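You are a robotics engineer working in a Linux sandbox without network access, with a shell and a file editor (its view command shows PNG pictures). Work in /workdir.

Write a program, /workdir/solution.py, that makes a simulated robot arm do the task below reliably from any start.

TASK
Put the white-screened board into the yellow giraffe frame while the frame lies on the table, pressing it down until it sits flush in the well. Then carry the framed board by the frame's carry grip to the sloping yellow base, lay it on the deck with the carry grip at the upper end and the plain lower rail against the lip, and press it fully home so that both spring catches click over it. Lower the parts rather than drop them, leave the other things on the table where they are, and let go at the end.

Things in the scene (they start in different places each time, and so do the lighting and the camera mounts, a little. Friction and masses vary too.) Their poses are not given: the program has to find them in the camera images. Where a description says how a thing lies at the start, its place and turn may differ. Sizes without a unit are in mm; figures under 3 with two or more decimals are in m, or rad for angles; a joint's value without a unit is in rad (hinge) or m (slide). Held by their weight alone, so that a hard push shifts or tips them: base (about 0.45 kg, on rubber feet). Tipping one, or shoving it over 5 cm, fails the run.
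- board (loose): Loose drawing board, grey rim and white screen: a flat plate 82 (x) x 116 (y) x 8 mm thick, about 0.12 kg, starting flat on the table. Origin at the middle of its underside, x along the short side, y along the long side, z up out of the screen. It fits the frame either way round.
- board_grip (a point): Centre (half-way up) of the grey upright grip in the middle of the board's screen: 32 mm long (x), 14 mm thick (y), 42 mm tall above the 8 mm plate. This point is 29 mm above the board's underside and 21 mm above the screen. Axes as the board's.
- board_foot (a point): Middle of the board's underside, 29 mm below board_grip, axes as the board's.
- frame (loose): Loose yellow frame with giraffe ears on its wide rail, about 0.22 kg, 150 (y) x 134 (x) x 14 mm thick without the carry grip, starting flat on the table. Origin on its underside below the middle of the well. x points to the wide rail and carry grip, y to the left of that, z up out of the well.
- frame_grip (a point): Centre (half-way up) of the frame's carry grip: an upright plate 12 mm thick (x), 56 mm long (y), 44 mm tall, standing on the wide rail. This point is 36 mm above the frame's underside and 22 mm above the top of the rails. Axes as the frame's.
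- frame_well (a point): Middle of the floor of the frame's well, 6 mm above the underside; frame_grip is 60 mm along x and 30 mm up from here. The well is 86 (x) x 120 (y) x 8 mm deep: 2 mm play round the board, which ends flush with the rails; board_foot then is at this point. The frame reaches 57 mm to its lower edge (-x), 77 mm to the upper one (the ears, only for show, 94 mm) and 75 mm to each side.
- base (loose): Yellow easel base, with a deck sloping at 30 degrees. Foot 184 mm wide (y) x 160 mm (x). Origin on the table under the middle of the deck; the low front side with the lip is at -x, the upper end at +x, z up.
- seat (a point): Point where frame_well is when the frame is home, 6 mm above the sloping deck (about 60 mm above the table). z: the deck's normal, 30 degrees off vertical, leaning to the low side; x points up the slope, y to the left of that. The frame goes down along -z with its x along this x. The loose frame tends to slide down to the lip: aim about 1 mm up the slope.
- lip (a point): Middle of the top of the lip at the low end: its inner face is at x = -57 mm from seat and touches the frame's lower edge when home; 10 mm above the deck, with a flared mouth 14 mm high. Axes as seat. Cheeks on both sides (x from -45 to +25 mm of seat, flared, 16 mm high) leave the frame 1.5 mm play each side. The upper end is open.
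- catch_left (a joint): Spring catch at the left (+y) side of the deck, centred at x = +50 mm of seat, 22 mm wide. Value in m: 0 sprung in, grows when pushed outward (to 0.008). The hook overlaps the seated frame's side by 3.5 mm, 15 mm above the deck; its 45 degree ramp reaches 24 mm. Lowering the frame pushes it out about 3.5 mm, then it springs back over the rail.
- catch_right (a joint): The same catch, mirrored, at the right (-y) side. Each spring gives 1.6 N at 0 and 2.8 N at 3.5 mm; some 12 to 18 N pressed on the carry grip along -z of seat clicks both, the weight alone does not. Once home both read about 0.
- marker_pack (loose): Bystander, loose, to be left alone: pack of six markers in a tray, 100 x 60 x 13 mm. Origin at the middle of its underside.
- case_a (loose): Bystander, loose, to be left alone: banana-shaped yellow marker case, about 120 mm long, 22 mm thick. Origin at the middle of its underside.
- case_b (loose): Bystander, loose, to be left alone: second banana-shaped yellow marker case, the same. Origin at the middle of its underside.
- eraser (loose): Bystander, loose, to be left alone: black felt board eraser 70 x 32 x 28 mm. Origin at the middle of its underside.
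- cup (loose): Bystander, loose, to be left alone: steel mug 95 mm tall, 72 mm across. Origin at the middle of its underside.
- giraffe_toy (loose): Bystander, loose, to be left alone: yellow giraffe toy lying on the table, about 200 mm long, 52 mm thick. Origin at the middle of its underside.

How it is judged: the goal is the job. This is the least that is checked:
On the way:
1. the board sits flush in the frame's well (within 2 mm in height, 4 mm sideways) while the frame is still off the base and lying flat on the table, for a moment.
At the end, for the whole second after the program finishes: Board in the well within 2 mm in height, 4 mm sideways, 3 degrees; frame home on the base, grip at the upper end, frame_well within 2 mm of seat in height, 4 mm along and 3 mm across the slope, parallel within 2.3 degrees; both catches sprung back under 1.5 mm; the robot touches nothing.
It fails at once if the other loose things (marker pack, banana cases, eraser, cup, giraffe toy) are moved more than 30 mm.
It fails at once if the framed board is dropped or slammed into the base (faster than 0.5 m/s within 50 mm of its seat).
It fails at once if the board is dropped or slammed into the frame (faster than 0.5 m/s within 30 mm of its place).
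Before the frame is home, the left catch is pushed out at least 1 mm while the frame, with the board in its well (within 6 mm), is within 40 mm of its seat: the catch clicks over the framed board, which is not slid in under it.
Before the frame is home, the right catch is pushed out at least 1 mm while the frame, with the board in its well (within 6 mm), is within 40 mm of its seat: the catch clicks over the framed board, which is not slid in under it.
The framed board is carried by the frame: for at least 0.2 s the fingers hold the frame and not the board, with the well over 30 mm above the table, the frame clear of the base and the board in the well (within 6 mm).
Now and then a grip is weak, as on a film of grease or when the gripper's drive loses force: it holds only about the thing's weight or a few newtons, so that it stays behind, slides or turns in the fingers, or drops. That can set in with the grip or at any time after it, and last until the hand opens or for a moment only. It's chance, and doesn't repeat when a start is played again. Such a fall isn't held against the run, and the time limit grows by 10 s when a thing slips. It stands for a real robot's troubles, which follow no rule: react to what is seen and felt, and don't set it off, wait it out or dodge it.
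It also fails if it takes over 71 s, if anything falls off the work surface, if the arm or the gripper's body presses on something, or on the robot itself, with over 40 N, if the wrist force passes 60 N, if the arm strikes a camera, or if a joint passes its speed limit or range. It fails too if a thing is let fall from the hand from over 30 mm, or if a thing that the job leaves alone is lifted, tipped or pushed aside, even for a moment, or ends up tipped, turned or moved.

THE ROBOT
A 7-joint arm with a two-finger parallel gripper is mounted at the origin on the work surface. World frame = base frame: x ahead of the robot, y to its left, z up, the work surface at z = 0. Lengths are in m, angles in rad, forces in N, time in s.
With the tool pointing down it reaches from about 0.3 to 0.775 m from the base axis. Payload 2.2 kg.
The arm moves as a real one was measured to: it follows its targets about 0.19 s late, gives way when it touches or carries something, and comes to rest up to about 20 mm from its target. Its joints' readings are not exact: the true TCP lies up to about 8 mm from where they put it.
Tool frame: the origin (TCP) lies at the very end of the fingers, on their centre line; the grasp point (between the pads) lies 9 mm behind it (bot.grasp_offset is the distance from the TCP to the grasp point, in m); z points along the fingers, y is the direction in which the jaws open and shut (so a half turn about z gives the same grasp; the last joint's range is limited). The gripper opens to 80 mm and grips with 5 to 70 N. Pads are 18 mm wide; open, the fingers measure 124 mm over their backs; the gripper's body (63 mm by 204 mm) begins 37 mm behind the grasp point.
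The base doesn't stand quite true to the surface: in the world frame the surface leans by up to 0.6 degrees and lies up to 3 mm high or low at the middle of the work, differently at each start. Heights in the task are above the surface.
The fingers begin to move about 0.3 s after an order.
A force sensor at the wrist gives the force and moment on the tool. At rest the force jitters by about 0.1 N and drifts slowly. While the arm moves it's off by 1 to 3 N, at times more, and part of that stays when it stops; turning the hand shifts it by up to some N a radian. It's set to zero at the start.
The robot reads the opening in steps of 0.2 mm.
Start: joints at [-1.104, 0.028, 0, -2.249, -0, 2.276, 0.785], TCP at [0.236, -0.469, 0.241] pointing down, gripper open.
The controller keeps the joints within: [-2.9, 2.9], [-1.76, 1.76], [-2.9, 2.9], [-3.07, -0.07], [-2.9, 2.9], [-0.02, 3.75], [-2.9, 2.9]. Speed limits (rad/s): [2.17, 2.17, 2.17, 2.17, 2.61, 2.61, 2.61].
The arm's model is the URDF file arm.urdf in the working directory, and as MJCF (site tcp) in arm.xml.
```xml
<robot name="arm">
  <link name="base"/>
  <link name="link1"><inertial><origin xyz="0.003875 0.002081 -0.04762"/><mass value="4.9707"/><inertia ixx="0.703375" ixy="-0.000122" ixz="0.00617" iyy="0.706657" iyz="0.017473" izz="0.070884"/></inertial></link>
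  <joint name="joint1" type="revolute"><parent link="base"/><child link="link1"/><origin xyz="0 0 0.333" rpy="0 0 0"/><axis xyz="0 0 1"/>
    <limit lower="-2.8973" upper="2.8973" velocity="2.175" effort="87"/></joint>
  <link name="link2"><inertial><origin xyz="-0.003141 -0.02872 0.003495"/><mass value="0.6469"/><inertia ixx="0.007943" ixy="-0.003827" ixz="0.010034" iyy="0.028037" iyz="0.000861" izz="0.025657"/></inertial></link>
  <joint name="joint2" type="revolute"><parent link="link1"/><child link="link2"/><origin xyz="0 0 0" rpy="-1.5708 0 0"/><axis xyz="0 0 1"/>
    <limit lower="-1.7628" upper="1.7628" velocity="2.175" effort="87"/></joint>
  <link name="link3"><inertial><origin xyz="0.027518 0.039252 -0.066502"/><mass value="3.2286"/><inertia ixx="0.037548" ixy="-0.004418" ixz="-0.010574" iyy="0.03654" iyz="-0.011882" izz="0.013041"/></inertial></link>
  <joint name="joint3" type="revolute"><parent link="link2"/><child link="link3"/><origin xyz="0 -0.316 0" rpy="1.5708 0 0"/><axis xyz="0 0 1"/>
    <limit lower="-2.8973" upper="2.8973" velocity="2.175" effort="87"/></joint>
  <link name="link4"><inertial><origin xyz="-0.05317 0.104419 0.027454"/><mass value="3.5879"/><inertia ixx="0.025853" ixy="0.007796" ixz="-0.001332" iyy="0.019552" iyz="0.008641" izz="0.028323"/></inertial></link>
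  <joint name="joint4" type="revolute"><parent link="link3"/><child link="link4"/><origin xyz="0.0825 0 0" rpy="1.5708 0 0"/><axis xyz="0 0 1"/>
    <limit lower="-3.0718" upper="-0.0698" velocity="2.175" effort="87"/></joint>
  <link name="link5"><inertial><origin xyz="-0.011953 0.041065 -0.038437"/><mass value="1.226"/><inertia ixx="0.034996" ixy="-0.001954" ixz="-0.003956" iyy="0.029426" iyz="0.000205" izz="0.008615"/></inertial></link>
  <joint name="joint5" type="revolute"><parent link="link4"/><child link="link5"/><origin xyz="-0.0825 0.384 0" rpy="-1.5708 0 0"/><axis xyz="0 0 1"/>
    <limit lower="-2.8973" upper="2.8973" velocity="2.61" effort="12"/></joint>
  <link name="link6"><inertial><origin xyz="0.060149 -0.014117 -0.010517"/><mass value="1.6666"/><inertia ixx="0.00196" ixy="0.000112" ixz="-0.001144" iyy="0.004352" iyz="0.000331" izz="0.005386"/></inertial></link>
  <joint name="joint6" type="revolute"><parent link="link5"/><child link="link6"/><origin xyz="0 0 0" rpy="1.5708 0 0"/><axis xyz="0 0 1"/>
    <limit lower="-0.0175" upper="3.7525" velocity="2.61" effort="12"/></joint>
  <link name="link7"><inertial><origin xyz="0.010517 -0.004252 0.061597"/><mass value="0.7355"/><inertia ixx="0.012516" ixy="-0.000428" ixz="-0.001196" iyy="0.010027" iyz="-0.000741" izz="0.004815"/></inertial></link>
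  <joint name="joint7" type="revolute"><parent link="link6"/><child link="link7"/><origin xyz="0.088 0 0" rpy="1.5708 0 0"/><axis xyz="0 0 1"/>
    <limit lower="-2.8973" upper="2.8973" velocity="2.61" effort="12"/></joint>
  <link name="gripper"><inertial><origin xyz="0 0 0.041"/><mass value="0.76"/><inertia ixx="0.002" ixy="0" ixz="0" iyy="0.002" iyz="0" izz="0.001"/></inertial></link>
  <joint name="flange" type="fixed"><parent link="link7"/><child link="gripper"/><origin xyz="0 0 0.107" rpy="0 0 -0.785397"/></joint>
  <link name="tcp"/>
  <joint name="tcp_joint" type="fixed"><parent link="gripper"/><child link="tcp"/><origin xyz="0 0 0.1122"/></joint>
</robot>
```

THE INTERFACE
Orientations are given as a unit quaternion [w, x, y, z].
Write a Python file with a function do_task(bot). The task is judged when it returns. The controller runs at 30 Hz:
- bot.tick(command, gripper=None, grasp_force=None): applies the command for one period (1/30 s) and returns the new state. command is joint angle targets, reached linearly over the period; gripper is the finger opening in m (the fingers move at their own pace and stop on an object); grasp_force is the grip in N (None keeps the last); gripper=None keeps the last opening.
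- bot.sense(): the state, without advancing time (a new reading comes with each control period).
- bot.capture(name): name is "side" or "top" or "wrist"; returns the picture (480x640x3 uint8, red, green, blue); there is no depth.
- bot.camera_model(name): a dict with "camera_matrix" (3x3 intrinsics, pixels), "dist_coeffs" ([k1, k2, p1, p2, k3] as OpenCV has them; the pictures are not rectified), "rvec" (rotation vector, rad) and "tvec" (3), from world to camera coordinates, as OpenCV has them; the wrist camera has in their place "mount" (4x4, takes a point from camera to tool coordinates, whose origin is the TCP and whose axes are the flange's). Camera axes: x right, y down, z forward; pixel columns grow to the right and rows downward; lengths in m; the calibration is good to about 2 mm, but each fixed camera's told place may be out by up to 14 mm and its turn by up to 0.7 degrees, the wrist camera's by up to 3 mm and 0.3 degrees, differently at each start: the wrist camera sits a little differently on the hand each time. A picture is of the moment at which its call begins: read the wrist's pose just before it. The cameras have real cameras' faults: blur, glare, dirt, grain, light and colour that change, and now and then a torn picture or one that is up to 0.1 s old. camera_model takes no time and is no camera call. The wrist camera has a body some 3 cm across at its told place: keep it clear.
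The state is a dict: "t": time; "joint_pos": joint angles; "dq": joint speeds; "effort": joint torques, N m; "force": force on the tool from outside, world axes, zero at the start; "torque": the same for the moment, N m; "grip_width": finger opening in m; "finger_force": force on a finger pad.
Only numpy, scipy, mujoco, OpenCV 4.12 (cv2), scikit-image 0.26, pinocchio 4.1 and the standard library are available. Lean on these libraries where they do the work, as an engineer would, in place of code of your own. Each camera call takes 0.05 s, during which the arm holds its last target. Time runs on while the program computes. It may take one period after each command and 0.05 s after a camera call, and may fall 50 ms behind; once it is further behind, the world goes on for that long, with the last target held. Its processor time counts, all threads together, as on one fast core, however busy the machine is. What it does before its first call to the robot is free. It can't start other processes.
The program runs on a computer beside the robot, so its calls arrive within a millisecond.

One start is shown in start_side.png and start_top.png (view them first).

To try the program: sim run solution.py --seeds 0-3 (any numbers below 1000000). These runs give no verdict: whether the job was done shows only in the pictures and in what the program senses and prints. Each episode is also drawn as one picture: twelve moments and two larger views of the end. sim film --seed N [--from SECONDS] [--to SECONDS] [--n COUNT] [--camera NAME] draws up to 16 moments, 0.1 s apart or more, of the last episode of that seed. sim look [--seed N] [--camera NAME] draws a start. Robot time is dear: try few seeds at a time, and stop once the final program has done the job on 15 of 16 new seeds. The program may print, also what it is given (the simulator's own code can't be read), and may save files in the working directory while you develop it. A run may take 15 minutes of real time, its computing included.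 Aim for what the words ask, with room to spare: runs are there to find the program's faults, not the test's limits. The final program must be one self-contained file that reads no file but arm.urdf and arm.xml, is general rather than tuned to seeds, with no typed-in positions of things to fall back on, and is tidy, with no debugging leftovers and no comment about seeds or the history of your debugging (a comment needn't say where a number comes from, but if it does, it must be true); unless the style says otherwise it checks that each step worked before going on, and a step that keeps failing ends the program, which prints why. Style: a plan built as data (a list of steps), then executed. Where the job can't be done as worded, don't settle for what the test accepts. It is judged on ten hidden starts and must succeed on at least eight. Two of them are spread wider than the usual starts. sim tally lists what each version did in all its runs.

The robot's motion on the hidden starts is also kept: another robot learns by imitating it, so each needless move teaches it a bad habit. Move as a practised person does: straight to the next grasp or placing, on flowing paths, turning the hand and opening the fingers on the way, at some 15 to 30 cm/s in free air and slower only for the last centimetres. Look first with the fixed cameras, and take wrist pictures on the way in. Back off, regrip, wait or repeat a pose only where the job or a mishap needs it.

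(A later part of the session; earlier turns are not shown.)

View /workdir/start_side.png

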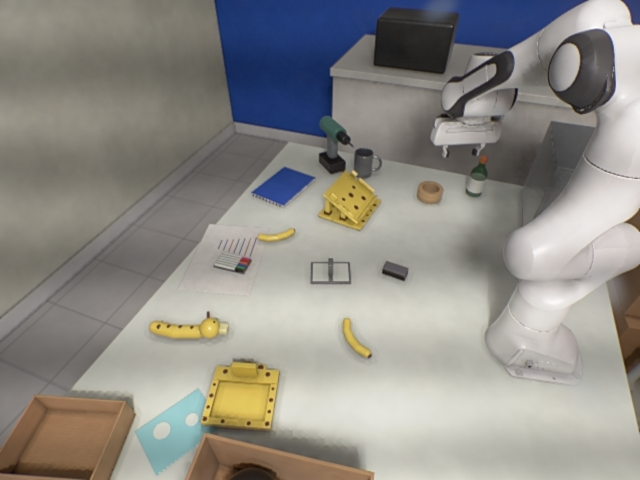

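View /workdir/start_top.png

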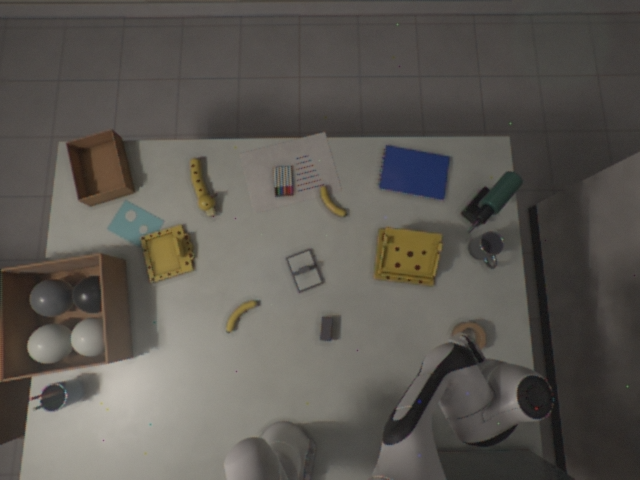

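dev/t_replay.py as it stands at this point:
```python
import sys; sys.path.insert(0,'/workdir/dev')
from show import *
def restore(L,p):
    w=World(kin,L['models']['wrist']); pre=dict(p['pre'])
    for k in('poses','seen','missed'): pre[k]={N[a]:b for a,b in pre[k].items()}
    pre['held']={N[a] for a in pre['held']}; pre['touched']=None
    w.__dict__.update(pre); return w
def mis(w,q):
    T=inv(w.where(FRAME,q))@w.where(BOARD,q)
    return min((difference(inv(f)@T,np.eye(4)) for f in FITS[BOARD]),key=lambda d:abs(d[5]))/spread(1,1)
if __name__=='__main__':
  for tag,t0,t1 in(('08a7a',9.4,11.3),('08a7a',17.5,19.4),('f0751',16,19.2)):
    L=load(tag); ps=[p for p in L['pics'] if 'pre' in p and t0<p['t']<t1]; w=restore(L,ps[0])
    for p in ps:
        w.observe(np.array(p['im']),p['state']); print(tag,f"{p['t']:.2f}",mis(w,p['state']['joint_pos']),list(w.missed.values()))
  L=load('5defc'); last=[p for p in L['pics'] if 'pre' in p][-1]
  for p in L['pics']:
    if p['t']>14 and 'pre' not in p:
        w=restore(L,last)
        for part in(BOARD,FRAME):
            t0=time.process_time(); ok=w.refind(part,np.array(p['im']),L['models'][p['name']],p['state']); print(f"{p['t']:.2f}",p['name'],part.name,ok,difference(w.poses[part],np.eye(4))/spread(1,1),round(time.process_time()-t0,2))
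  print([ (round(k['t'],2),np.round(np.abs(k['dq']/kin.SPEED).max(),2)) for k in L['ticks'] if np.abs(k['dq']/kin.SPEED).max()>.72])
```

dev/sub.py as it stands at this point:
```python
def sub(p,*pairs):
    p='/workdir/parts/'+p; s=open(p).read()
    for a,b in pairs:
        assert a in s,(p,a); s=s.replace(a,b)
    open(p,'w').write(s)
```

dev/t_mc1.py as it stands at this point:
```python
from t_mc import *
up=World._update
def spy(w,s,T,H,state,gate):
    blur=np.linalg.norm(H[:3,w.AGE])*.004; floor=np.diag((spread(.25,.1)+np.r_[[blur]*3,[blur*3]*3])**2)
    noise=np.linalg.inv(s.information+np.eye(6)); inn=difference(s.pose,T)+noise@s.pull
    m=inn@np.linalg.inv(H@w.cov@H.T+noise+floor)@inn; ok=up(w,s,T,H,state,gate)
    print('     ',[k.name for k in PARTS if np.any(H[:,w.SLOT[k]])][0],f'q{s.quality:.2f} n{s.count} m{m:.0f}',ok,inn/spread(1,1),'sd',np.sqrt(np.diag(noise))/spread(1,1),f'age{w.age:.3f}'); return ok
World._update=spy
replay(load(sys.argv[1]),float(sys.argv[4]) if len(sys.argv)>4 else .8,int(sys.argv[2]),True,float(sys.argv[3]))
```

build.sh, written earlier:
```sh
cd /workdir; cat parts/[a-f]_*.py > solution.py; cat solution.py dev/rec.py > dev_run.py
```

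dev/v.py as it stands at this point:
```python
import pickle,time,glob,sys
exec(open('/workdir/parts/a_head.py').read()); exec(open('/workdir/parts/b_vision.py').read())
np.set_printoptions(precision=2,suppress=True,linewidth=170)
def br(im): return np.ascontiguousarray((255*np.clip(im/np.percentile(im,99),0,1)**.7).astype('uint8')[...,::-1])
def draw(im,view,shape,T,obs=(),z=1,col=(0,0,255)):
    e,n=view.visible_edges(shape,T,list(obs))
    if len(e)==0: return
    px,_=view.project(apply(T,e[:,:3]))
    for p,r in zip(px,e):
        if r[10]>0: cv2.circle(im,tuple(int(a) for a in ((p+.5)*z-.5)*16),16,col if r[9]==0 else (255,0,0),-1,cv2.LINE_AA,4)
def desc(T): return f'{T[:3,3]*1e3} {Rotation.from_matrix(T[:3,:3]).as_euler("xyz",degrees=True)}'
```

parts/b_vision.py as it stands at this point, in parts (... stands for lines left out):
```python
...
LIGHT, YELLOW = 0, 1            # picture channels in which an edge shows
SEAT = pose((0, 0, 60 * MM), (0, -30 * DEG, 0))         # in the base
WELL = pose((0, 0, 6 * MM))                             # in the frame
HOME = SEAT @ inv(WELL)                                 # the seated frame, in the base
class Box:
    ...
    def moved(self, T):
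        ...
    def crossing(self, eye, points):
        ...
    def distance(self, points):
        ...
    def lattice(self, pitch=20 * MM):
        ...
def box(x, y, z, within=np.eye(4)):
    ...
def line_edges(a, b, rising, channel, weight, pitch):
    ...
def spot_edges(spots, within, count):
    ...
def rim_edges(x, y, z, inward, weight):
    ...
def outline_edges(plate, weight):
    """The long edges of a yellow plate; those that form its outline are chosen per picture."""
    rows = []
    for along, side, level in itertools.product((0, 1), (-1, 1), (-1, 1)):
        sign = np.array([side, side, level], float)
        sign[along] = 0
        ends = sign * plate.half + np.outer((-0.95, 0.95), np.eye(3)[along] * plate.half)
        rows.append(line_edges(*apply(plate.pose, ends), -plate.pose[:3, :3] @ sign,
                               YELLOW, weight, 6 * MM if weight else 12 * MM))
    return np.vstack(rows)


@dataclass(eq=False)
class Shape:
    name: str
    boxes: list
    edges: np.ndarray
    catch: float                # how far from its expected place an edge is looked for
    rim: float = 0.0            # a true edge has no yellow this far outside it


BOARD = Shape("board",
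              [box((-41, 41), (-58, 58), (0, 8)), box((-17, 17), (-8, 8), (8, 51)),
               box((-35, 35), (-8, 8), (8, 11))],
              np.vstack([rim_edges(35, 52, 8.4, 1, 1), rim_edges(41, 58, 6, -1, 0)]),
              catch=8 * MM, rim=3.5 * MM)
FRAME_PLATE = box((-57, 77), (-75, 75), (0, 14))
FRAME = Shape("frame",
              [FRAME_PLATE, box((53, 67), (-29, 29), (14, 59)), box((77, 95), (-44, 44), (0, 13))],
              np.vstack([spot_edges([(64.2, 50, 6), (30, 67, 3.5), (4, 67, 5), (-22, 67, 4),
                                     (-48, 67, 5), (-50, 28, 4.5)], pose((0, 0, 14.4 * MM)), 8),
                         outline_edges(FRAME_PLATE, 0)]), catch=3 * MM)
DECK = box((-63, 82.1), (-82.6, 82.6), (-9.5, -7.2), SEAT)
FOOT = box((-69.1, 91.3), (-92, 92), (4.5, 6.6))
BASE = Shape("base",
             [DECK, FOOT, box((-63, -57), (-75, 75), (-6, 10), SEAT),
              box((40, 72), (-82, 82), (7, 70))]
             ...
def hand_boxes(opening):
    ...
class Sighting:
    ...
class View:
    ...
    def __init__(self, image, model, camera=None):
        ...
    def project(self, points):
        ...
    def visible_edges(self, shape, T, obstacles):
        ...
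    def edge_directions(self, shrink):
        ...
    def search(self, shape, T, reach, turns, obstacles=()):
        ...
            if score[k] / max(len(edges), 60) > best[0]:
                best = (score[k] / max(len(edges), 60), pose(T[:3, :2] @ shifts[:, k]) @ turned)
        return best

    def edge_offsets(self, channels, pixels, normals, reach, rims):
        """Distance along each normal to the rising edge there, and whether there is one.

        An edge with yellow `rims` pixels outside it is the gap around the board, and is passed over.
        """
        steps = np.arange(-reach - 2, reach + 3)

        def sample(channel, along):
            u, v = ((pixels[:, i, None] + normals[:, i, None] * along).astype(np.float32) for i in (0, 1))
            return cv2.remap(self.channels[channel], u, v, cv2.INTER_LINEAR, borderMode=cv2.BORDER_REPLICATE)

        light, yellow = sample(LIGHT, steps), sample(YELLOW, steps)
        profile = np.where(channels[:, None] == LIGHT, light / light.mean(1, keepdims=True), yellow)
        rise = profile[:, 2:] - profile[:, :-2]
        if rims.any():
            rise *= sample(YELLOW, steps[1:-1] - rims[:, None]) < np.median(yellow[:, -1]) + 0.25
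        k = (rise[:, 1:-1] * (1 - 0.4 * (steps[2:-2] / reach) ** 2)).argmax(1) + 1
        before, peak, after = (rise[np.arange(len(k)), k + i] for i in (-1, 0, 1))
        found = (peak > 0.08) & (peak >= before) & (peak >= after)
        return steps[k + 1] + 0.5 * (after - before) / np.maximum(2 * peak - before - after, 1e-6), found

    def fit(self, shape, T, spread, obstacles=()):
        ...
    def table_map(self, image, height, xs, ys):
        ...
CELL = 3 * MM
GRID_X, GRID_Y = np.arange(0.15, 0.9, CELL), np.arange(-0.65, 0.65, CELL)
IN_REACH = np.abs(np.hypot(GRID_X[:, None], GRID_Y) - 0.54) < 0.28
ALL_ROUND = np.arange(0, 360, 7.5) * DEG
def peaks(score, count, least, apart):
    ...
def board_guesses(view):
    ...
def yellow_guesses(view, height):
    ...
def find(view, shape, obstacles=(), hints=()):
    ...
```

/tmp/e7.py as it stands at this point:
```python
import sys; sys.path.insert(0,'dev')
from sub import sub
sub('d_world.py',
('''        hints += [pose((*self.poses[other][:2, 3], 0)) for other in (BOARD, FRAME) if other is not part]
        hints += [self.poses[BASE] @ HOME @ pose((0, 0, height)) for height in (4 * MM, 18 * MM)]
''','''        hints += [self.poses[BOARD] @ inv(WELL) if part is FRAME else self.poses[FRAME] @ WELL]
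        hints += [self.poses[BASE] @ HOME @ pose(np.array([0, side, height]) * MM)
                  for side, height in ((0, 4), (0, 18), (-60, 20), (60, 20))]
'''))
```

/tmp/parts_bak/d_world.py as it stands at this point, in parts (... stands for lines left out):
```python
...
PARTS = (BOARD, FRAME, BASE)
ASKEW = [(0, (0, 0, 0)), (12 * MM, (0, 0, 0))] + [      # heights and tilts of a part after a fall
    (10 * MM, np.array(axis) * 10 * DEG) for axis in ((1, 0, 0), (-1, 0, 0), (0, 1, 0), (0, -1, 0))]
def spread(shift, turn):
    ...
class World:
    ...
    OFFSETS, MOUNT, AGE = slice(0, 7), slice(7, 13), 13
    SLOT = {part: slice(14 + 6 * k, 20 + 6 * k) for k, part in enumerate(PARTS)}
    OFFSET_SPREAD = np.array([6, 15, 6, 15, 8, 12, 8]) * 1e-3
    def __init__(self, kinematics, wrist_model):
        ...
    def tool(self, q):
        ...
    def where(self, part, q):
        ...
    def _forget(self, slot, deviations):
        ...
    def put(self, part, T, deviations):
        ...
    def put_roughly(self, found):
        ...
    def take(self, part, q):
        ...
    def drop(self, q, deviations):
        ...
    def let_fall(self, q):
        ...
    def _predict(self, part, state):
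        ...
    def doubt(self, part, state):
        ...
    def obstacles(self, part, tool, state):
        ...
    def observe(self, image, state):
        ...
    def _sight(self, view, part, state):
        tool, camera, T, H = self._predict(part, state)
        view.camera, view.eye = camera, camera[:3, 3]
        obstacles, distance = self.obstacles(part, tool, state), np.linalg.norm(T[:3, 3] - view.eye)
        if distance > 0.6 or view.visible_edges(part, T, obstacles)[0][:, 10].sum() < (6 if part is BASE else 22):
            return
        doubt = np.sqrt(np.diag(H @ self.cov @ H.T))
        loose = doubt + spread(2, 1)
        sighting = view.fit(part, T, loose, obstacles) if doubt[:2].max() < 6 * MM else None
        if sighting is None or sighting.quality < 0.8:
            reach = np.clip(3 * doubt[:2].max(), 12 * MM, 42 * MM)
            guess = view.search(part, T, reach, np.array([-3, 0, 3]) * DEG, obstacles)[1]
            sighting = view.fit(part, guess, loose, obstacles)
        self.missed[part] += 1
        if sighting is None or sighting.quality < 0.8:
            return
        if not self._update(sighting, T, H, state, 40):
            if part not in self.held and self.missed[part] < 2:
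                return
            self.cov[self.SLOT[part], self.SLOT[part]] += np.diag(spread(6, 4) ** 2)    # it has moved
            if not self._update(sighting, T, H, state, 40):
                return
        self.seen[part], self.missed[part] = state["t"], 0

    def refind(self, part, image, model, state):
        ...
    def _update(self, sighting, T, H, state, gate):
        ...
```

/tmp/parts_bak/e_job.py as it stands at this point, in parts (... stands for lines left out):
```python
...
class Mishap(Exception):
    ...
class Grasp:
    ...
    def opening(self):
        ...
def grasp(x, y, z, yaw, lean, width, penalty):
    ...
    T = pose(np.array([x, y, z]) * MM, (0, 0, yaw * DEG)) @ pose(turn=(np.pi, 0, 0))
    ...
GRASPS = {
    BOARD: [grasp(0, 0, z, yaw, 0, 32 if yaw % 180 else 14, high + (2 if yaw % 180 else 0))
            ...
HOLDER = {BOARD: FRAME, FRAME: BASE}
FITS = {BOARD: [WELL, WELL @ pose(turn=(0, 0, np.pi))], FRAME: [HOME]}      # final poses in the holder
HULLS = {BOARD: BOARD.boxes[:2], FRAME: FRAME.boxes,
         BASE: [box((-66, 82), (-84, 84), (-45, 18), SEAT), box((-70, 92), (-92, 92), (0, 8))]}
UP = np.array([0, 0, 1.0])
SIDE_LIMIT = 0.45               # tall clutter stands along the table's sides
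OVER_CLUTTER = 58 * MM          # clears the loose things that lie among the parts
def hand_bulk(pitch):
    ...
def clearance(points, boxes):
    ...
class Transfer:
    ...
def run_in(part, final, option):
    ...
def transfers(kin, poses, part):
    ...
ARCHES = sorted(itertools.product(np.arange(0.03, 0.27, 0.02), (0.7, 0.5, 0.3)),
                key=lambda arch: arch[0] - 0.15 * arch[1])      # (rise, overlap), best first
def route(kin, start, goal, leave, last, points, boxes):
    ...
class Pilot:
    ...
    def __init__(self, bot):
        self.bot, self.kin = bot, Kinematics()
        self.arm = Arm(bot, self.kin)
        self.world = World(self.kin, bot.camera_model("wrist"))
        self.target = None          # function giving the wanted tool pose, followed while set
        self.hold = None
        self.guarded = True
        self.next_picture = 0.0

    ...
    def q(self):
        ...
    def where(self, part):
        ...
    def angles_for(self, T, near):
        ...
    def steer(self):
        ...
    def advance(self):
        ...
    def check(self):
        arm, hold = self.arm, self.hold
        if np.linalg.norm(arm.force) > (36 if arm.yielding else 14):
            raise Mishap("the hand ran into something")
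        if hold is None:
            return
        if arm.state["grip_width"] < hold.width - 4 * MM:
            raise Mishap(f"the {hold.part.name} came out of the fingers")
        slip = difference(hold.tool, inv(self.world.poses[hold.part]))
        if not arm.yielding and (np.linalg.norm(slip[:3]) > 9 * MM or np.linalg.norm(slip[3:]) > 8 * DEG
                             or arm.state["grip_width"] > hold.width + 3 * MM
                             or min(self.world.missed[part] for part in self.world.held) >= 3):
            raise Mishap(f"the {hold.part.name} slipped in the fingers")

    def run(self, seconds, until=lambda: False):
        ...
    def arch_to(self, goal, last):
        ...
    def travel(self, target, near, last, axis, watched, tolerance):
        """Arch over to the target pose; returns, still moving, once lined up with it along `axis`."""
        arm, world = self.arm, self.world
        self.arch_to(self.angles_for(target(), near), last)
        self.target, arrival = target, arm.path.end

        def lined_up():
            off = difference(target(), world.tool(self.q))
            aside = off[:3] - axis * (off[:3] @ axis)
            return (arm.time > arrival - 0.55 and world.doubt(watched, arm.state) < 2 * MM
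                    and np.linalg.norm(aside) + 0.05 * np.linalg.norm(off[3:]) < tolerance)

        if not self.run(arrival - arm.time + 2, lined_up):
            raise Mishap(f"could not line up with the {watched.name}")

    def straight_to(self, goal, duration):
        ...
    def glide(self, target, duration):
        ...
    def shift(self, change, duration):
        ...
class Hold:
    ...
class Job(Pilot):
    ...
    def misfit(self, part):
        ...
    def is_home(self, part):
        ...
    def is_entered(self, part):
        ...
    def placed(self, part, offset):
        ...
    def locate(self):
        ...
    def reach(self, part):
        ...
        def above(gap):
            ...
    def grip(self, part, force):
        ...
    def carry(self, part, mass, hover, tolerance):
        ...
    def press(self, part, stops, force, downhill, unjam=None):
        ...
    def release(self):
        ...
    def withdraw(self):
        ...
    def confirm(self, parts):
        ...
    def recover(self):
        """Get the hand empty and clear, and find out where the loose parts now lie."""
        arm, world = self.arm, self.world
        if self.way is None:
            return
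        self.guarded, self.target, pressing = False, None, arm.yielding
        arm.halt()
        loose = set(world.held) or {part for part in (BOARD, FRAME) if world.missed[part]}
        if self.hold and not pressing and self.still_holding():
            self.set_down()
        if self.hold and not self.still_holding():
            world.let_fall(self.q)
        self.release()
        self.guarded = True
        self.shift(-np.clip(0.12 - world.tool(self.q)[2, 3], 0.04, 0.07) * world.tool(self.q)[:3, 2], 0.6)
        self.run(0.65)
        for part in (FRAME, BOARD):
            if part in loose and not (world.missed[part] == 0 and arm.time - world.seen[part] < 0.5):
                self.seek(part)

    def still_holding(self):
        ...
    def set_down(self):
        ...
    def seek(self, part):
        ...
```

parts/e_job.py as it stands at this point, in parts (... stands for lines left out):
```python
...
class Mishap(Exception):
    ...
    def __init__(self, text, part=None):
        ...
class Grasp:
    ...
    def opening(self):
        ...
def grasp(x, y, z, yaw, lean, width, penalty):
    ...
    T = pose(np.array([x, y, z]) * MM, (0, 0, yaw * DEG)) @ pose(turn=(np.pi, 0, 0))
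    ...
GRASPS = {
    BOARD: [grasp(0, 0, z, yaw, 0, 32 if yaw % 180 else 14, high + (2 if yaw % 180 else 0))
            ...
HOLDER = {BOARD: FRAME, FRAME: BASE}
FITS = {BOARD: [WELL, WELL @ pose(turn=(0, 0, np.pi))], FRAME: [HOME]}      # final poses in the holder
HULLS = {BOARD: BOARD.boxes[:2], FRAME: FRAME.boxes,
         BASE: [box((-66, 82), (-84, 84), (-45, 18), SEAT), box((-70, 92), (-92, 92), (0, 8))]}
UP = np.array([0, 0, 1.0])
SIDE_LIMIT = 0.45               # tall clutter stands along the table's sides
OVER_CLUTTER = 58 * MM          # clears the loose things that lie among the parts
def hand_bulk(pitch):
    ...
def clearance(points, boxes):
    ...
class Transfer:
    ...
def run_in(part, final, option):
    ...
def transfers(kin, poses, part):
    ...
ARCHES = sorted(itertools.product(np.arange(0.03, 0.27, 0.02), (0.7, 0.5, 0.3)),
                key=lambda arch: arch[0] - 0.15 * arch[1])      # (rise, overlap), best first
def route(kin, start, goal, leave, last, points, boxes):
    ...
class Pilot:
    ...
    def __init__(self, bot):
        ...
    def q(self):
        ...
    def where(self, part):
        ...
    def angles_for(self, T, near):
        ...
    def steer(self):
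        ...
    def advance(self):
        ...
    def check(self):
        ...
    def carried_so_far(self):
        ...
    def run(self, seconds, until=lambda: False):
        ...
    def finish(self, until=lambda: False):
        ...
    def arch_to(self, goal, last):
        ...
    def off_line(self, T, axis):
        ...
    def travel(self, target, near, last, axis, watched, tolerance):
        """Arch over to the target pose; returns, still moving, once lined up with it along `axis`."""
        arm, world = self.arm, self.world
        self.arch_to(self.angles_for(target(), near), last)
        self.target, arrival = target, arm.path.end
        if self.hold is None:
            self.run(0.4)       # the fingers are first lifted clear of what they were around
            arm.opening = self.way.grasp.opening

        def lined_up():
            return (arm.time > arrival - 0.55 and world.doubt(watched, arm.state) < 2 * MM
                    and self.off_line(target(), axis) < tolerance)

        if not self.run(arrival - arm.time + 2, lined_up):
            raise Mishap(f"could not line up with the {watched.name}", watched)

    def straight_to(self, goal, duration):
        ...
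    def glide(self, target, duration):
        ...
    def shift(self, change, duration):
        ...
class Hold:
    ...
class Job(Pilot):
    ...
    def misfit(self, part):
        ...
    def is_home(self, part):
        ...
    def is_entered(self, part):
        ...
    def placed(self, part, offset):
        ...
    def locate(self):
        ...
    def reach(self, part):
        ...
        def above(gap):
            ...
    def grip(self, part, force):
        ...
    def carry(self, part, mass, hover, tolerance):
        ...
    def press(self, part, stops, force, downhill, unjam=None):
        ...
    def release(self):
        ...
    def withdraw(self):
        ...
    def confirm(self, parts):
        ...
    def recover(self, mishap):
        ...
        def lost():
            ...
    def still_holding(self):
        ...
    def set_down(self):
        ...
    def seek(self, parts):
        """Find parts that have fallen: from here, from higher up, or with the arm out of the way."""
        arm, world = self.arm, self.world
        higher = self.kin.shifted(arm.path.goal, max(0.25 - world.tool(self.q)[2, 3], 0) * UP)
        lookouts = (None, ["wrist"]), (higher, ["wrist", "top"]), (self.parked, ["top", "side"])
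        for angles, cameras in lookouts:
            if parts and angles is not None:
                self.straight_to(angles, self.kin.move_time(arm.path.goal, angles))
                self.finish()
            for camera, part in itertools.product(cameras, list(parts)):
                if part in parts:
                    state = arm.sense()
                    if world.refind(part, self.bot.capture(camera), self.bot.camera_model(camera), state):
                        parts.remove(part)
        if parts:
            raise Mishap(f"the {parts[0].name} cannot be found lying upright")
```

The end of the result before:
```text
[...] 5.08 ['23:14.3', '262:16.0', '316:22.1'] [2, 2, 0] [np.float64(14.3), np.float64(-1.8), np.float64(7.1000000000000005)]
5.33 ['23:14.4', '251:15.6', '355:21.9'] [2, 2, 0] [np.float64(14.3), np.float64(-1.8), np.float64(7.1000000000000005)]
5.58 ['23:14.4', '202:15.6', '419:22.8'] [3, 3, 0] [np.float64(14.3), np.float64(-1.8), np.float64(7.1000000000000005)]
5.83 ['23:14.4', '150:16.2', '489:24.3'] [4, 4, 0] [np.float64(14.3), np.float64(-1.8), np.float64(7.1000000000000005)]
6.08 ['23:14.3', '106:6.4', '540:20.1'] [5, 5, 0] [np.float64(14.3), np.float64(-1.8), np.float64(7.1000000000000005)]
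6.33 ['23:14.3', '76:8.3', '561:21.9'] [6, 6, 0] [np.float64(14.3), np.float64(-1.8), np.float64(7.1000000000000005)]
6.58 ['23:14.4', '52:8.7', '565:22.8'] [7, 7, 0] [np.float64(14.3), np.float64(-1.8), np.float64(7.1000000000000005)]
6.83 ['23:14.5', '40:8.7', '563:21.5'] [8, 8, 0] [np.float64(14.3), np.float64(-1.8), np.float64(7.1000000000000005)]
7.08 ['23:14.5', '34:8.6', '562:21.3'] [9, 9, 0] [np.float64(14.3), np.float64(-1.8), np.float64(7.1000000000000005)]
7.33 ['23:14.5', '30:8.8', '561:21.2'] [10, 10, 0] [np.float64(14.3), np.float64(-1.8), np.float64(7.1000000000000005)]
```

```bash
cd /workdir/dev && cat > t_z.py <<'E'
from t_replay import *
L=load('d5510'); out=[]
for p in L['pics']:
    if 'pre' in p and 1.5<p['t']<3:
        w=restore(L,p); w.age=.018; tool,cam,T,H=w._predict(BOARD,p['state']); v=View(np.array(p['im']),w.model,cam); ob=w.obstacles(BOARD,tool,p['state'])
        g=v.search(BOARD,T,.03,[0],ob)[1]; f=v.fit(BOARD,g,spread(14,2),ob)
        c=v.project(T[None,:3,3])[0][0]; k=4; o=np.round(c)-(80,60); im=np.ascontiguousarray(np.array(p['im'])[...,::-1])
        crop=cv2.warpAffine(im,np.array([[k,0,-o[0]*k],[0,k,-o[1]*k]]),(640,480),flags=cv2.INTER_CUBIC)
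        for X,col in((T,(0,0,255)),(f.pose,(0,255,0))):
            for a in (v.project(apply(X,BOARD.edges[BOARD.edges[:,10]>0,:3]))[0]-o)*k: cv2.circle(crop,tuple(int(b) for b in a),2,col,-1)
        print(p['t'],difference(f.pose,T)/spread(1,1),f.quality,p['im'][int(c[1])-5,int(c[0])+15],np.linalg.norm((kin.forward(p['state']['joint_pos'])[1]@p['state']['dq'])[:3]))
        out.append(crop)
cv2.imwrite('../m.png',np.vstack([np.hstack(out[:3]),np.hstack(out[3:6])]))
E
python t_z.py
```

View /workdir/m.png

```text
1.6583 [ -9.03 -25.85  21.69  -0.21   0.03  -0.08] 0.9622641509433962 [102  79  69] 0.3137792293897562
1.9083 [-12.52 -30.05  23.71  -0.44   0.77   0.23] 0.9615384615384616 [114  90  77] 0.2910236839548879
2.1583 [-6.33 -8.57  7.47  0.13 -2.85 -1.15] 0.8333333333333334 [68 53 45] 0.27928168112095525
2.4083 [ -6.17 -18.95  18.73  -0.56   1.72   0.68] 0.9193548387096774 [37 25 21] 0.2931641472659457
2.6583 [-3.74  5.49 -9.21 -0.73 -1.28 -0.44] 0.9259259259259259 [40 29 25] 0.25263302946582233
2.9083 [ 3.71  7.4  -6.24  1.11  0.71  0.05] 0.9523809523809523 [40 30 25] 0.16033324283619302
```

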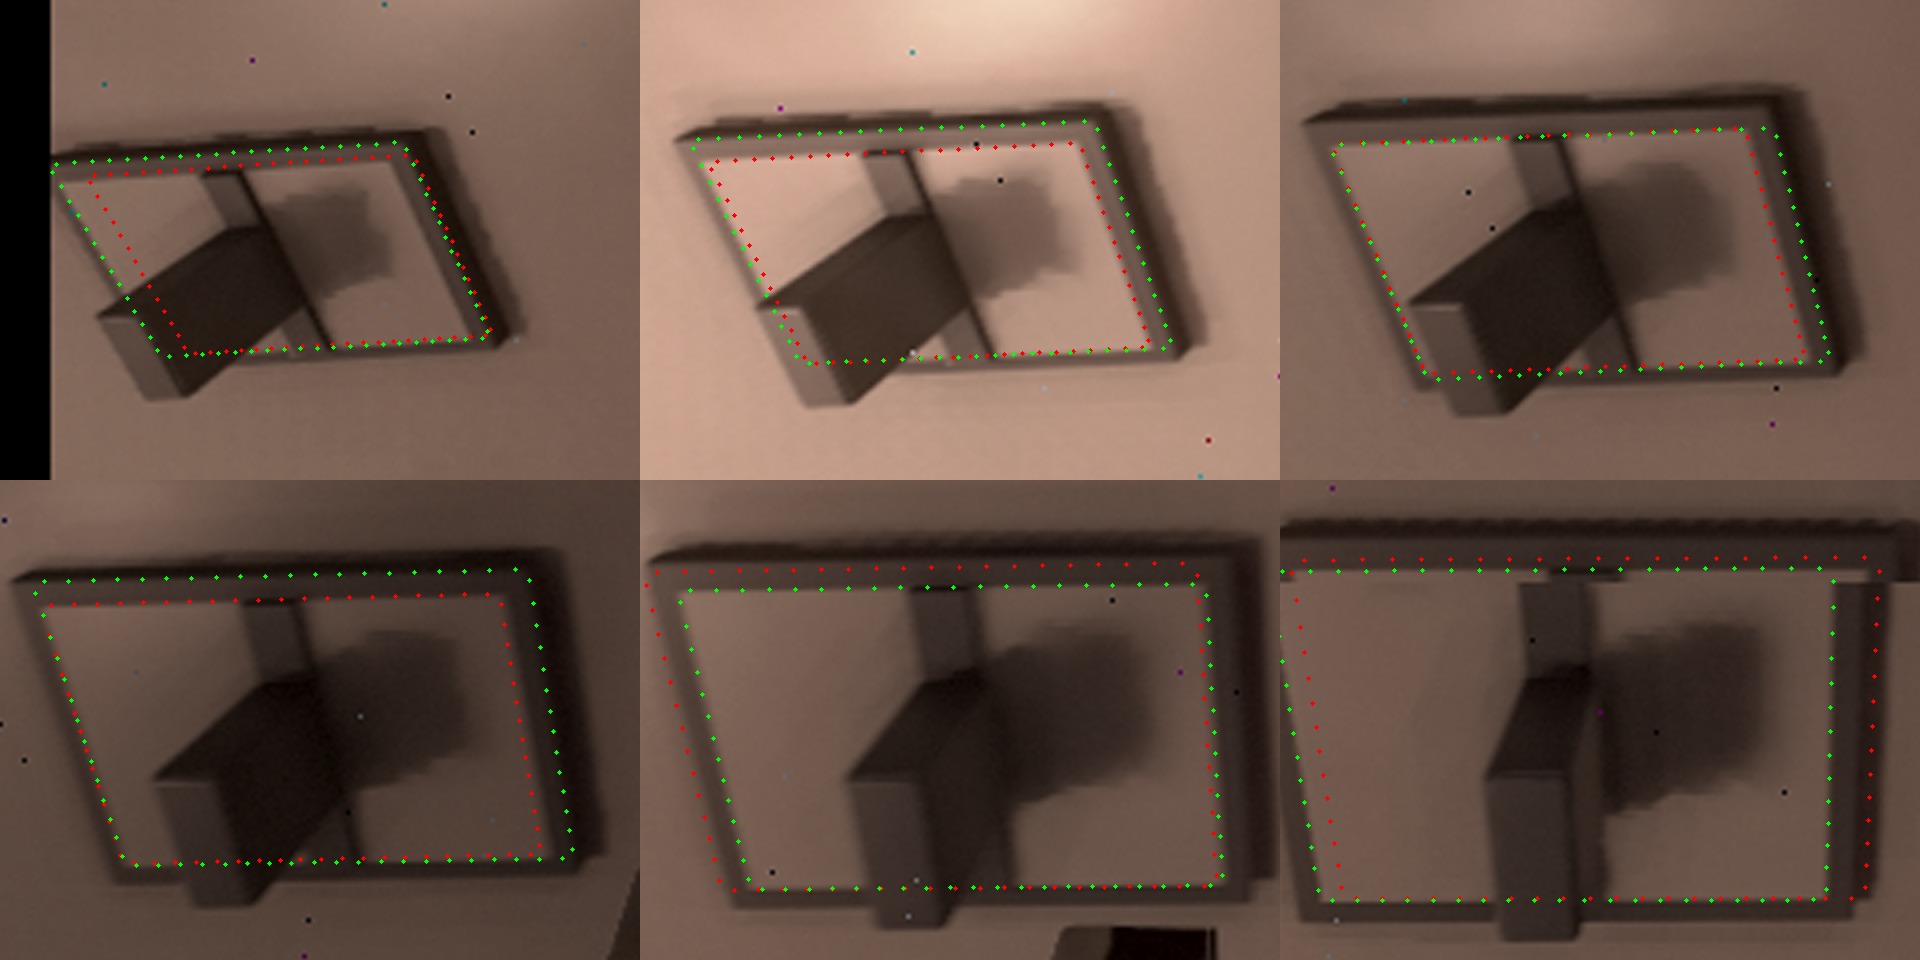

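```bash
cd /workdir/dev && echo before; python t_mc.py 8 0637d 08a7a 3f020 5defc 62705 afcb0 e7f58 f0751; cd ..; cat > /tmp/e11.py <<'E'
import sys; sys.path.insert(0,'dev')
from sub import sub
sub('b_vision.py',
('''    rim: float = 0.0            # a true edge has no yellow this far outside it
''','''    rim: float = 0.0            # width of the dark rim around the edges that are fitted
'''),
('rim=3.5 * MM','rim=6 * MM'),
('''        An edge with yellow `rims` pixels outside it is the gap around the board, and is passed over.
''','''        A rim, `rims` pixels wide, has a rising outer edge too.  That one is told by the second
        rise inside it or by the yellow frame outside it, and is passed over.
'''),
('''        if rims.any():
            rise *= sample(YELLOW, steps[1:-1] - rims[:, None]) < np.median(yellow[:, -1]) + 0.25
        k = (rise[:, 1:-1] * (1 - 0.4 * (steps[2:-2] / reach) ** 2)).argmax(1) + 1
        before, peak, after = (rise[np.arange(len(k)), k + i] for i in (-1, 0, 1))
        found = (peak > 0.08) & (peak >= before) & (peak >= after)
''','''        merit = rise[:, 1:-1] * (1 - 0.4 * (steps[2:-2] / reach) ** 2)
        if rims.any():
            outside, inside, beyond = (steps[2:-2] + share * rims[:, None] for share in (-0.55, 0.55, 1.5))
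            middle = sample(LIGHT, inside)
            merit *= sample(LIGHT, beyond) - middle < 0.4 * (middle - sample(LIGHT, outside))
            merit *= sample(YELLOW, outside) < np.median(yellow[:, -1]) + 0.25
        k = merit.argmax(1) + 1
        before, peak, after = (rise[np.arange(len(k)), k + i] for i in (-1, 0, 1))
        found = (merit.max(1) > 0) & (peak > 0.08) & (peak >= before) & (peak >= after)
'''))
E
python /tmp/e11.py; sh dev/build.sh; cd dev; echo veto; python t_mc.py 24 d5510;  python t_mc.py 8 0637d 08a7a 3f020 5defc 62705 afcb0 e7f58 f0751; python t_mc1.py d5510 0 4.3 1 | grep board | cut -c1-140
```

```text
before
0637d median [5.4  1.27 1.4 ] max [9.84 3.04 2.81] bad [4, 5, 6, 7]
08a7a median [6.33 1.05 0.53] max [17.03  2.96  1.87] bad [1, 2, 3, 4, 5, 6, 7, 8]
3f020 median [ 0.44 69.62  0.98] max [ 0.61 70.78  1.31] bad [1, 2, 3, 4, 5, 6, 7, 8]
5defc median [4.86 1.47 1.34] max [5.6  2.28 2.52] bad [3, 5, 6]
62705 median [ 1.59 10.98  2.68] max [ 4.28 13.12  3.2 ] bad [1, 2, 3, 4, 6, 7, 8]
afcb0 median [137.47 137.71   1.93] max [137.86 138.16   2.84] bad [1, 2, 3, 4, 5, 6, 7, 8]
e7f58 median [1.62 1.47 0.9 ] max [3.15 3.12 1.47] bad []
f0751 median [28.74  3.43  3.05] max [32.84  4.82  4.67] bad [1, 2, 3, 4, 5, 6, 7, 8]
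veto
d5510 median [1.19 2.   0.87] max [3.38 3.48 2.2 ] bad []
0637d median [6.77 1.06 1.52] max [9.75 3.   2.72] bad [2, 3, 4, 5, 6, 7]
08a7a median [17.89  1.17  0.65] max [18.82  2.7   1.5 ] bad [1, 2, 3, 4, 5, 6, 7, 8]
3f020 median [ 0.51 69.55  0.94] max [ 0.82 70.69  1.15] bad [1, 2, 3, 4, 5, 6, 7, 8]
5defc median [7.13 4.07 4.57] max [7.58 4.74 5.11] bad [1, 2, 3, 4, 5, 6, 7, 8]
62705 median [ 1.66 10.47  2.5 ] max [ 4.28 17.89  3.93] bad [1, 2, 3, 4, 5, 7, 8]
afcb0 median [137.55 137.79   1.79] max [137.9  138.2    2.16] bad [1, 2, 3, 4, 5, 6, 7, 8]
e7f58 median [1.64 1.77 1.11] max [2.01 5.02 1.57] bad [1]
f0751 median [24.27  1.77  1.91] max [25.25  2.35  2.72] bad [1, 2, 3, 4, 5, 6, 7, 8]
      board q0.93 n38 m5 True [ 5.39  9.64 -3.68 -0.83 -0.17  0.4 ] sd [ 3.59 13.45 13.01  0.63  5.45  3.25] age0.020
      board q0.94 n50 m2 True [ 0.99  2.24  0.11 -0.29 -0.75 -0.29] sd [1.23 2.24 1.74 0.51 0.27 0.38] age0.025
      board q0.94 n50 m2 True [-4.63 -5.37  3.7  -0.52 -0.01  0.2 ] sd [0.75 1.54 1.35 0.53 0.26 0.32] age-0.002
      board q0.93 n51 m2 True [-3.7  -3.7   2.78 -0.52  0.07  0.25] sd [0.49 1.17 1.15 0.59 0.27 0.3 ] age0.003
      board q0.93 n57 m1 True [-3.   -3.43  2.7  -0.52 -0.06  0.04] sd [0.23 0.73 0.87 0.47 0.29 0.24] age0.004
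      board q0.92 n57 m2 True [-2.22 -2.63  2.44 -0.77 -0.07  0.05] sd [0.12 0.41 0.62 0.48 0.35 0.23] age0.006
      board q0.94 n60 m23 True [ 3.72  3.79 -0.59  0.78  1.93  0.47] sd [0.15 0.24 0.47 0.58 0.45 0.26] age0.045
      board q0.98 n57 m11 True [ 3.91  7.37 -8.35 -0.45  0.53  0.13] sd [0.14 0.16 0.29 0.53 0.48 0.21] age0.090
      board q0.98 n50 m9 True [-0.99 -1.15 -2.2   0.34  0.18 -0.1 ] sd [0.12 0.15 0.22 0.43 0.6  0.2 ] age0.050
      board q0.98 n50 m4 True [-0.53 -0.77  1.88  0.27 -0.44 -0.13] sd [0.12 0.16 0.22 0.43 0.69 0.2 ] age-0.000
      board q0.96 n46 m2 True [-0.2  -0.16 -1.11  0.63 -0.21 -0.16] sd [0.13 0.15 0.2  0.46 0.65 0.2 ] age0.032
      board q0.95 n39 m1 True [-0.16 -0.13 -0.79  0.58 -0.34 -0.21] sd [0.17 0.2  0.2  0.61 0.72 0.25] age0.032
```

```bash
cd /workdir && cat > /tmp/e12.py <<'E'
import sys; sys.path.insert(0,'dev')
from sub import sub
sub('d_world.py',
('''        doubt = np.sqrt(np.diag(H @ self.cov @ H.T))
        loose = doubt + spread(2, 1)
''','''        # The longer a part has been missed, the wider it is looked for, up and down as well.
        astray = min(self.missed[part], 3) * 3 * MM
        doubt = np.sqrt(np.diag(H @ self.cov @ H.T))
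        loose = doubt + spread(2 + astray / MM, 1)
'''),
('''            reach = np.clip(3 * doubt[:2].max(), 12 * MM, 42 * MM)
            guess = view.search(part, T, reach, np.array([-3, 0, 3]) * DEG, obstacles)[1]
            sighting = view.fit(part, guess, loose, obstacles)
''','''            reach = np.clip(3 * (doubt[:2].max() + astray), 12 * MM, 42 * MM)
            guesses = [view.search(part, T @ pose((0, 0, height)), reach, np.array([-3, 0, 3]) * DEG, obstacles)
                       for height in ((0, -astray, astray) if astray > 4 * MM else (0,))]
            sighting = view.fit(part, max(guesses, key=lambda match: match[0])[1], loose, obstacles)
'''),
('''            if part not in self.held and self.missed[part] < 2:
''','''            if part not in self.held and (self.missed[part] < 2 or sighting.count < 32):
'''),
('distance > 0.6','distance > 0.5'))
sub('e_job.py',
('''        self.hold = None
        self.guarded''','''        self.watched = None         # the part that the hand is travelling to
        self.hold = None
        self.guarded'''),
('raise Mishap("the hand ran into something")','raise Mishap("the hand ran into something", self.watched)'),
('self.target, arrival = target, arm.path.end','self.target, self.watched, arrival = target, watched, arm.path.end'),
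('''line up with the {watched.name}", watched)
''','''line up with the {watched.name}", watched)
        self.watched = None
'''),
('self.guarded, self.target, pressing = False, None, arm.yielding','self.guarded, self.target, self.watched, pressing = False, None, None, arm.yielding'),
('''        if parts:
            raise Mishap(f"the {parts[0].name} cannot''','''        if parts and parts != [BASE]:       # a base hidden under the frame is still where it was
            raise Mishap(f"the {parts[0].name} cannot'''),
('"""Find parts that have fallen: from here','"""Find parts that are lost: from here'))
E
python /tmp/e12.py; sh dev/build.sh; cat > dev/t_mc2.py <<'E'
from t_replay import *
TM={'0637d':4.4,'08a7a':29,'3f020':10.5,'5defc':12.3,'62705':14.7,'afcb0':12,'e7f58':16.8,'f0751':6.9}
def replay(L,keep,seed,tmax,kick=0):
    r=np.random.default_rng(seed); ps=[p for p in L['pics'] if 'pre' in p and p['t']<tmax]; w=restore(L,ps[0]); out=[]; cpu=[]; rej=[0]
    up=w._update
    def spy(*a):
        ok=up(*a); rej[0]+=not ok; return ok
    w._update=spy
    for i,p in enumerate(ps):
        q=p['state']['joint_pos']; held={N[k] for k in p['held']}
        if held!=w.held:
            if held:
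                for part in held: w.take(part,q)
                if kick: h=BASE if FRAME in held else FRAME; w.poses[h]=nudged(w.poses[h],np.r_[unit(r.normal(size=3)*(1,1,.6))*kick,0,0,0])
            else: w.drop(q,spread(1.5,.7))
        tc=p['pre']['touched']; w.touched=N[tc.name] if tc is not None else None
        if r.random()<keep:
            im=np.array(p['im'])
            if seed: im=np.clip(im+r.normal(0,1.5,im.shape[:2])[...,None],0,255).astype('uint8')
            t0=time.process_time(); w.observe(im,p['state']); cpu.append(time.process_time()-t0)
        out.append([(inv(w.tool(q))@w.where(k,q))[:3,3] for k in PARTS])
    return np.array(out),max(cpu),rej[0]
def one(tag):
    L=load(tag); ref,c,rj=replay(L,1,0,TM.get(tag,99)); near=np.linalg.norm(ref,axis=2)<(.065,.05,.13); txt=f'{tag} cpu {c*1e3:.0f} rej {rj}'
    for kick,keep in((0,.8),(.018,1)):
        R=[replay(L,keep,s,TM.get(tag,99),kick) for s in range(1,9)]
        W=np.array([(np.linalg.norm(o-ref,axis=2)*near).max(0)*1e3 for o,_,_ in R])
        txt+=f' | kick {kick} med {np.median(W,0)} max {W.max(0)} rej {sum(x[2] for x in R)} cpu {max(x[1] for x in R)*1e3:.0f}'
    return txt
from multiprocessing import Pool
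with Pool() as P: print('\n'.join(P.map(one,sys.argv[1:])))
E
cd dev; python t_mc2.py d5510 0637d 08a7a 3f020 5defc 62705 afcb0 e7f58 f0751
```

```text
d5510 cpu 43 rej 1 | kick 0 med [0.49 0.43 0.84] max [2.16 1.06 1.34] rej 8 cpu 56 | kick 0.018 med [0.89 1.   0.7 ] max [2.37 2.46 1.12] rej 15 cpu 61
0637d cpu 21 rej 0 | kick 0 med [0.34 0.   0.  ] max [1.17 0.   0.  ] rej 0 cpu 24 | kick 0.018 med [0.03 0.   0.  ] max [0.14 0.   0.  ] rej 0 cpu 33
08a7a cpu 33 rej 2 | kick 0 med [0.54 0.33 0.  ] max [0.71 0.67 0.  ] rej 12 cpu 44 | kick 0.018 med [ 0.85 18.23  0.  ] max [ 4.37 18.8   0.  ] rej 39 cpu 44
3f020 cpu 33 rej 0 | kick 0 med [0.58 0.22 0.  ] max [0.93 4.06 0.  ] rej 0 cpu 39 | kick 0.018 med [0.53 0.8  0.  ] max [ 0.78 20.82  0.  ] rej 7 cpu 45
5defc cpu 36 rej 0 | kick 0 med [0.54 0.57 0.  ] max [1.99 0.75 0.  ] rej 0 cpu 57 | kick 0.018 med [0.74 0.85 0.  ] max [1.23 2.06 0.  ] rej 0 cpu 67
62705 cpu 84 rej 0 | kick 0 med [1.27 0.59 0.  ] max [1.7  0.75 0.  ] rej 0 cpu 88 | kick 0.018 med [3.36 4.3  0.  ] max [5.95 7.53 0.  ] rej 11 cpu 96
afcb0 cpu 67 rej 0 | kick 0 med [1.02 0.86 0.  ] max [1.39 1.33 0.  ] rej 0 cpu 69 | kick 0.018 med [0.84 0.76 0.  ] max [1.44 1.47 0.  ] rej 12 cpu 70
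e7f58 cpu 56 rej 0 | kick 0 med [1.41 0.32 0.  ] max [2.05 1.03 0.  ] rej 1 cpu 79 | kick 0.018 med [1.94 3.92 0.  ] max [ 5.41 17.4   0.  ] rej 9 cpu 74
f0751 cpu 49 rej 1 | kick 0 med [0.64 0.   0.  ] max [1.32 0.   0.  ] rej 4 cpu 56 | kick 0.018 med [0.48 0.   0.  ] max [1.36 0.   0.  ] rej 13 cpu 61
```

```bash
cd /workdir && cat > /tmp/e13.py <<'E'
import sys; sys.path.insert(0,'dev')
from sub import sub
sub('d_world.py',
('''            guesses = [view.search(part, T @ pose((0, 0, height)), reach, np.array([-3, 0, 3]) * DEG, obstacles)
                       for height in ((0, -astray, astray) if astray > 4 * MM else (0,))]
''','''            guesses = [view.search(part, T, reach, np.array([-3, 0, 3]) * DEG, obstacles)]
            if self.missed[part] > 1:
                height = astray * (-1) ** self.missed[part]
                guesses.append(view.search(part, T @ pose((0, 0, height)), reach, [0], obstacles))
'''),
('up and down as well.','above and below by turns.'))
E
python /tmp/e13.py; sh dev/build.sh; cd dev; python t_mc2.py d5510 08a7a 3f020 5defc 62705 afcb0 e7f58 f0751; cat > t_cpu.py <<'E'
from t_replay import *
for tag in sys.argv[1:]:
    L=load(tag); c=[]
    for p in L['pics']:
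        if 'pre' in p:
            w=restore(L,p); im=np.array(p['im']); t0=time.process_time(); w.observe(im,p['state']); c.append((time.process_time()-t0)*1e3)
    print(tag,np.percentile(c,(50,90,97,100)))
E
python t_cpu.py 62705 afcb0 e7f58 d5510
```

```text
d5510 cpu 36 rej 1 | kick 0 med [0.49 0.43 0.84] max [2.16 1.05 1.34] rej 8 cpu 41 | kick 0.018 med [0.67 0.72 0.79] max [2.37 2.46 1.07] rej 15 cpu 40
08a7a cpu 32 rej 2 | kick 0 med [0.54 0.33 0.  ] max [0.71 0.67 0.  ] rej 12 cpu 33 | kick 0.018 med [ 1.19 18.21  0.  ] max [ 4.36 18.8   0.  ] rej 38 cpu 37
3f020 cpu 29 rej 0 | kick 0 med [0.58 0.22 0.  ] max [0.93 4.06 0.  ] rej 0 cpu 29 | kick 0.018 med [0.53 5.6  0.  ] max [ 0.94 20.82  0.  ] rej 6 cpu 31
5defc cpu 40 rej 0 | kick 0 med [0.59 0.56 0.  ] max [1.98 0.76 0.  ] rej 0 cpu 43 | kick 0.018 med [0.82 0.92 0.  ] max [1.   1.82 0.  ] rej 0 cpu 41
62705 cpu 50 rej 0 | kick 0 med [1.51 0.64 0.  ] max [1.71 1.01 0.  ] rej 0 cpu 54 | kick 0.018 med [2.76 4.17 0.  ] max [4.64 7.33 0.  ] rej 10 cpu 54
afcb0 cpu 50 rej 0 | kick 0 med [1.02 0.86 0.  ] max [1.39 1.33 0.  ] rej 0 cpu 47 | kick 0.018 med [0.78 0.76 0.  ] max [1.44 1.47 0.  ] rej 12 cpu 51
e7f58 cpu 48 rej 0 | kick 0 med [1.36 0.52 0.  ] max [2.01 1.15 0.  ] rej 1 cpu 46 | kick 0.018 med [1.84 5.05 0.  ] max [ 5.52 19.06  0.  ] rej 10 cpu 51
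f0751 cpu 37 rej 1 | kick 0 med [0.6 0.  0. ] max [1.41 0.   0.  ] rej 4 cpu 48 | kick 0.018 med [0.53 0.   0.  ] max [1.31 0.   0.  ] rej 5 cpu 40
62705 [20.13 40.84 47.06 52.03]
afcb0 [18.52 26.25 37.56 44.63]
e7f58 [18.6  29.64 36.63 43.15]
d5510 [15.8  27.26 30.95 35.18]
```

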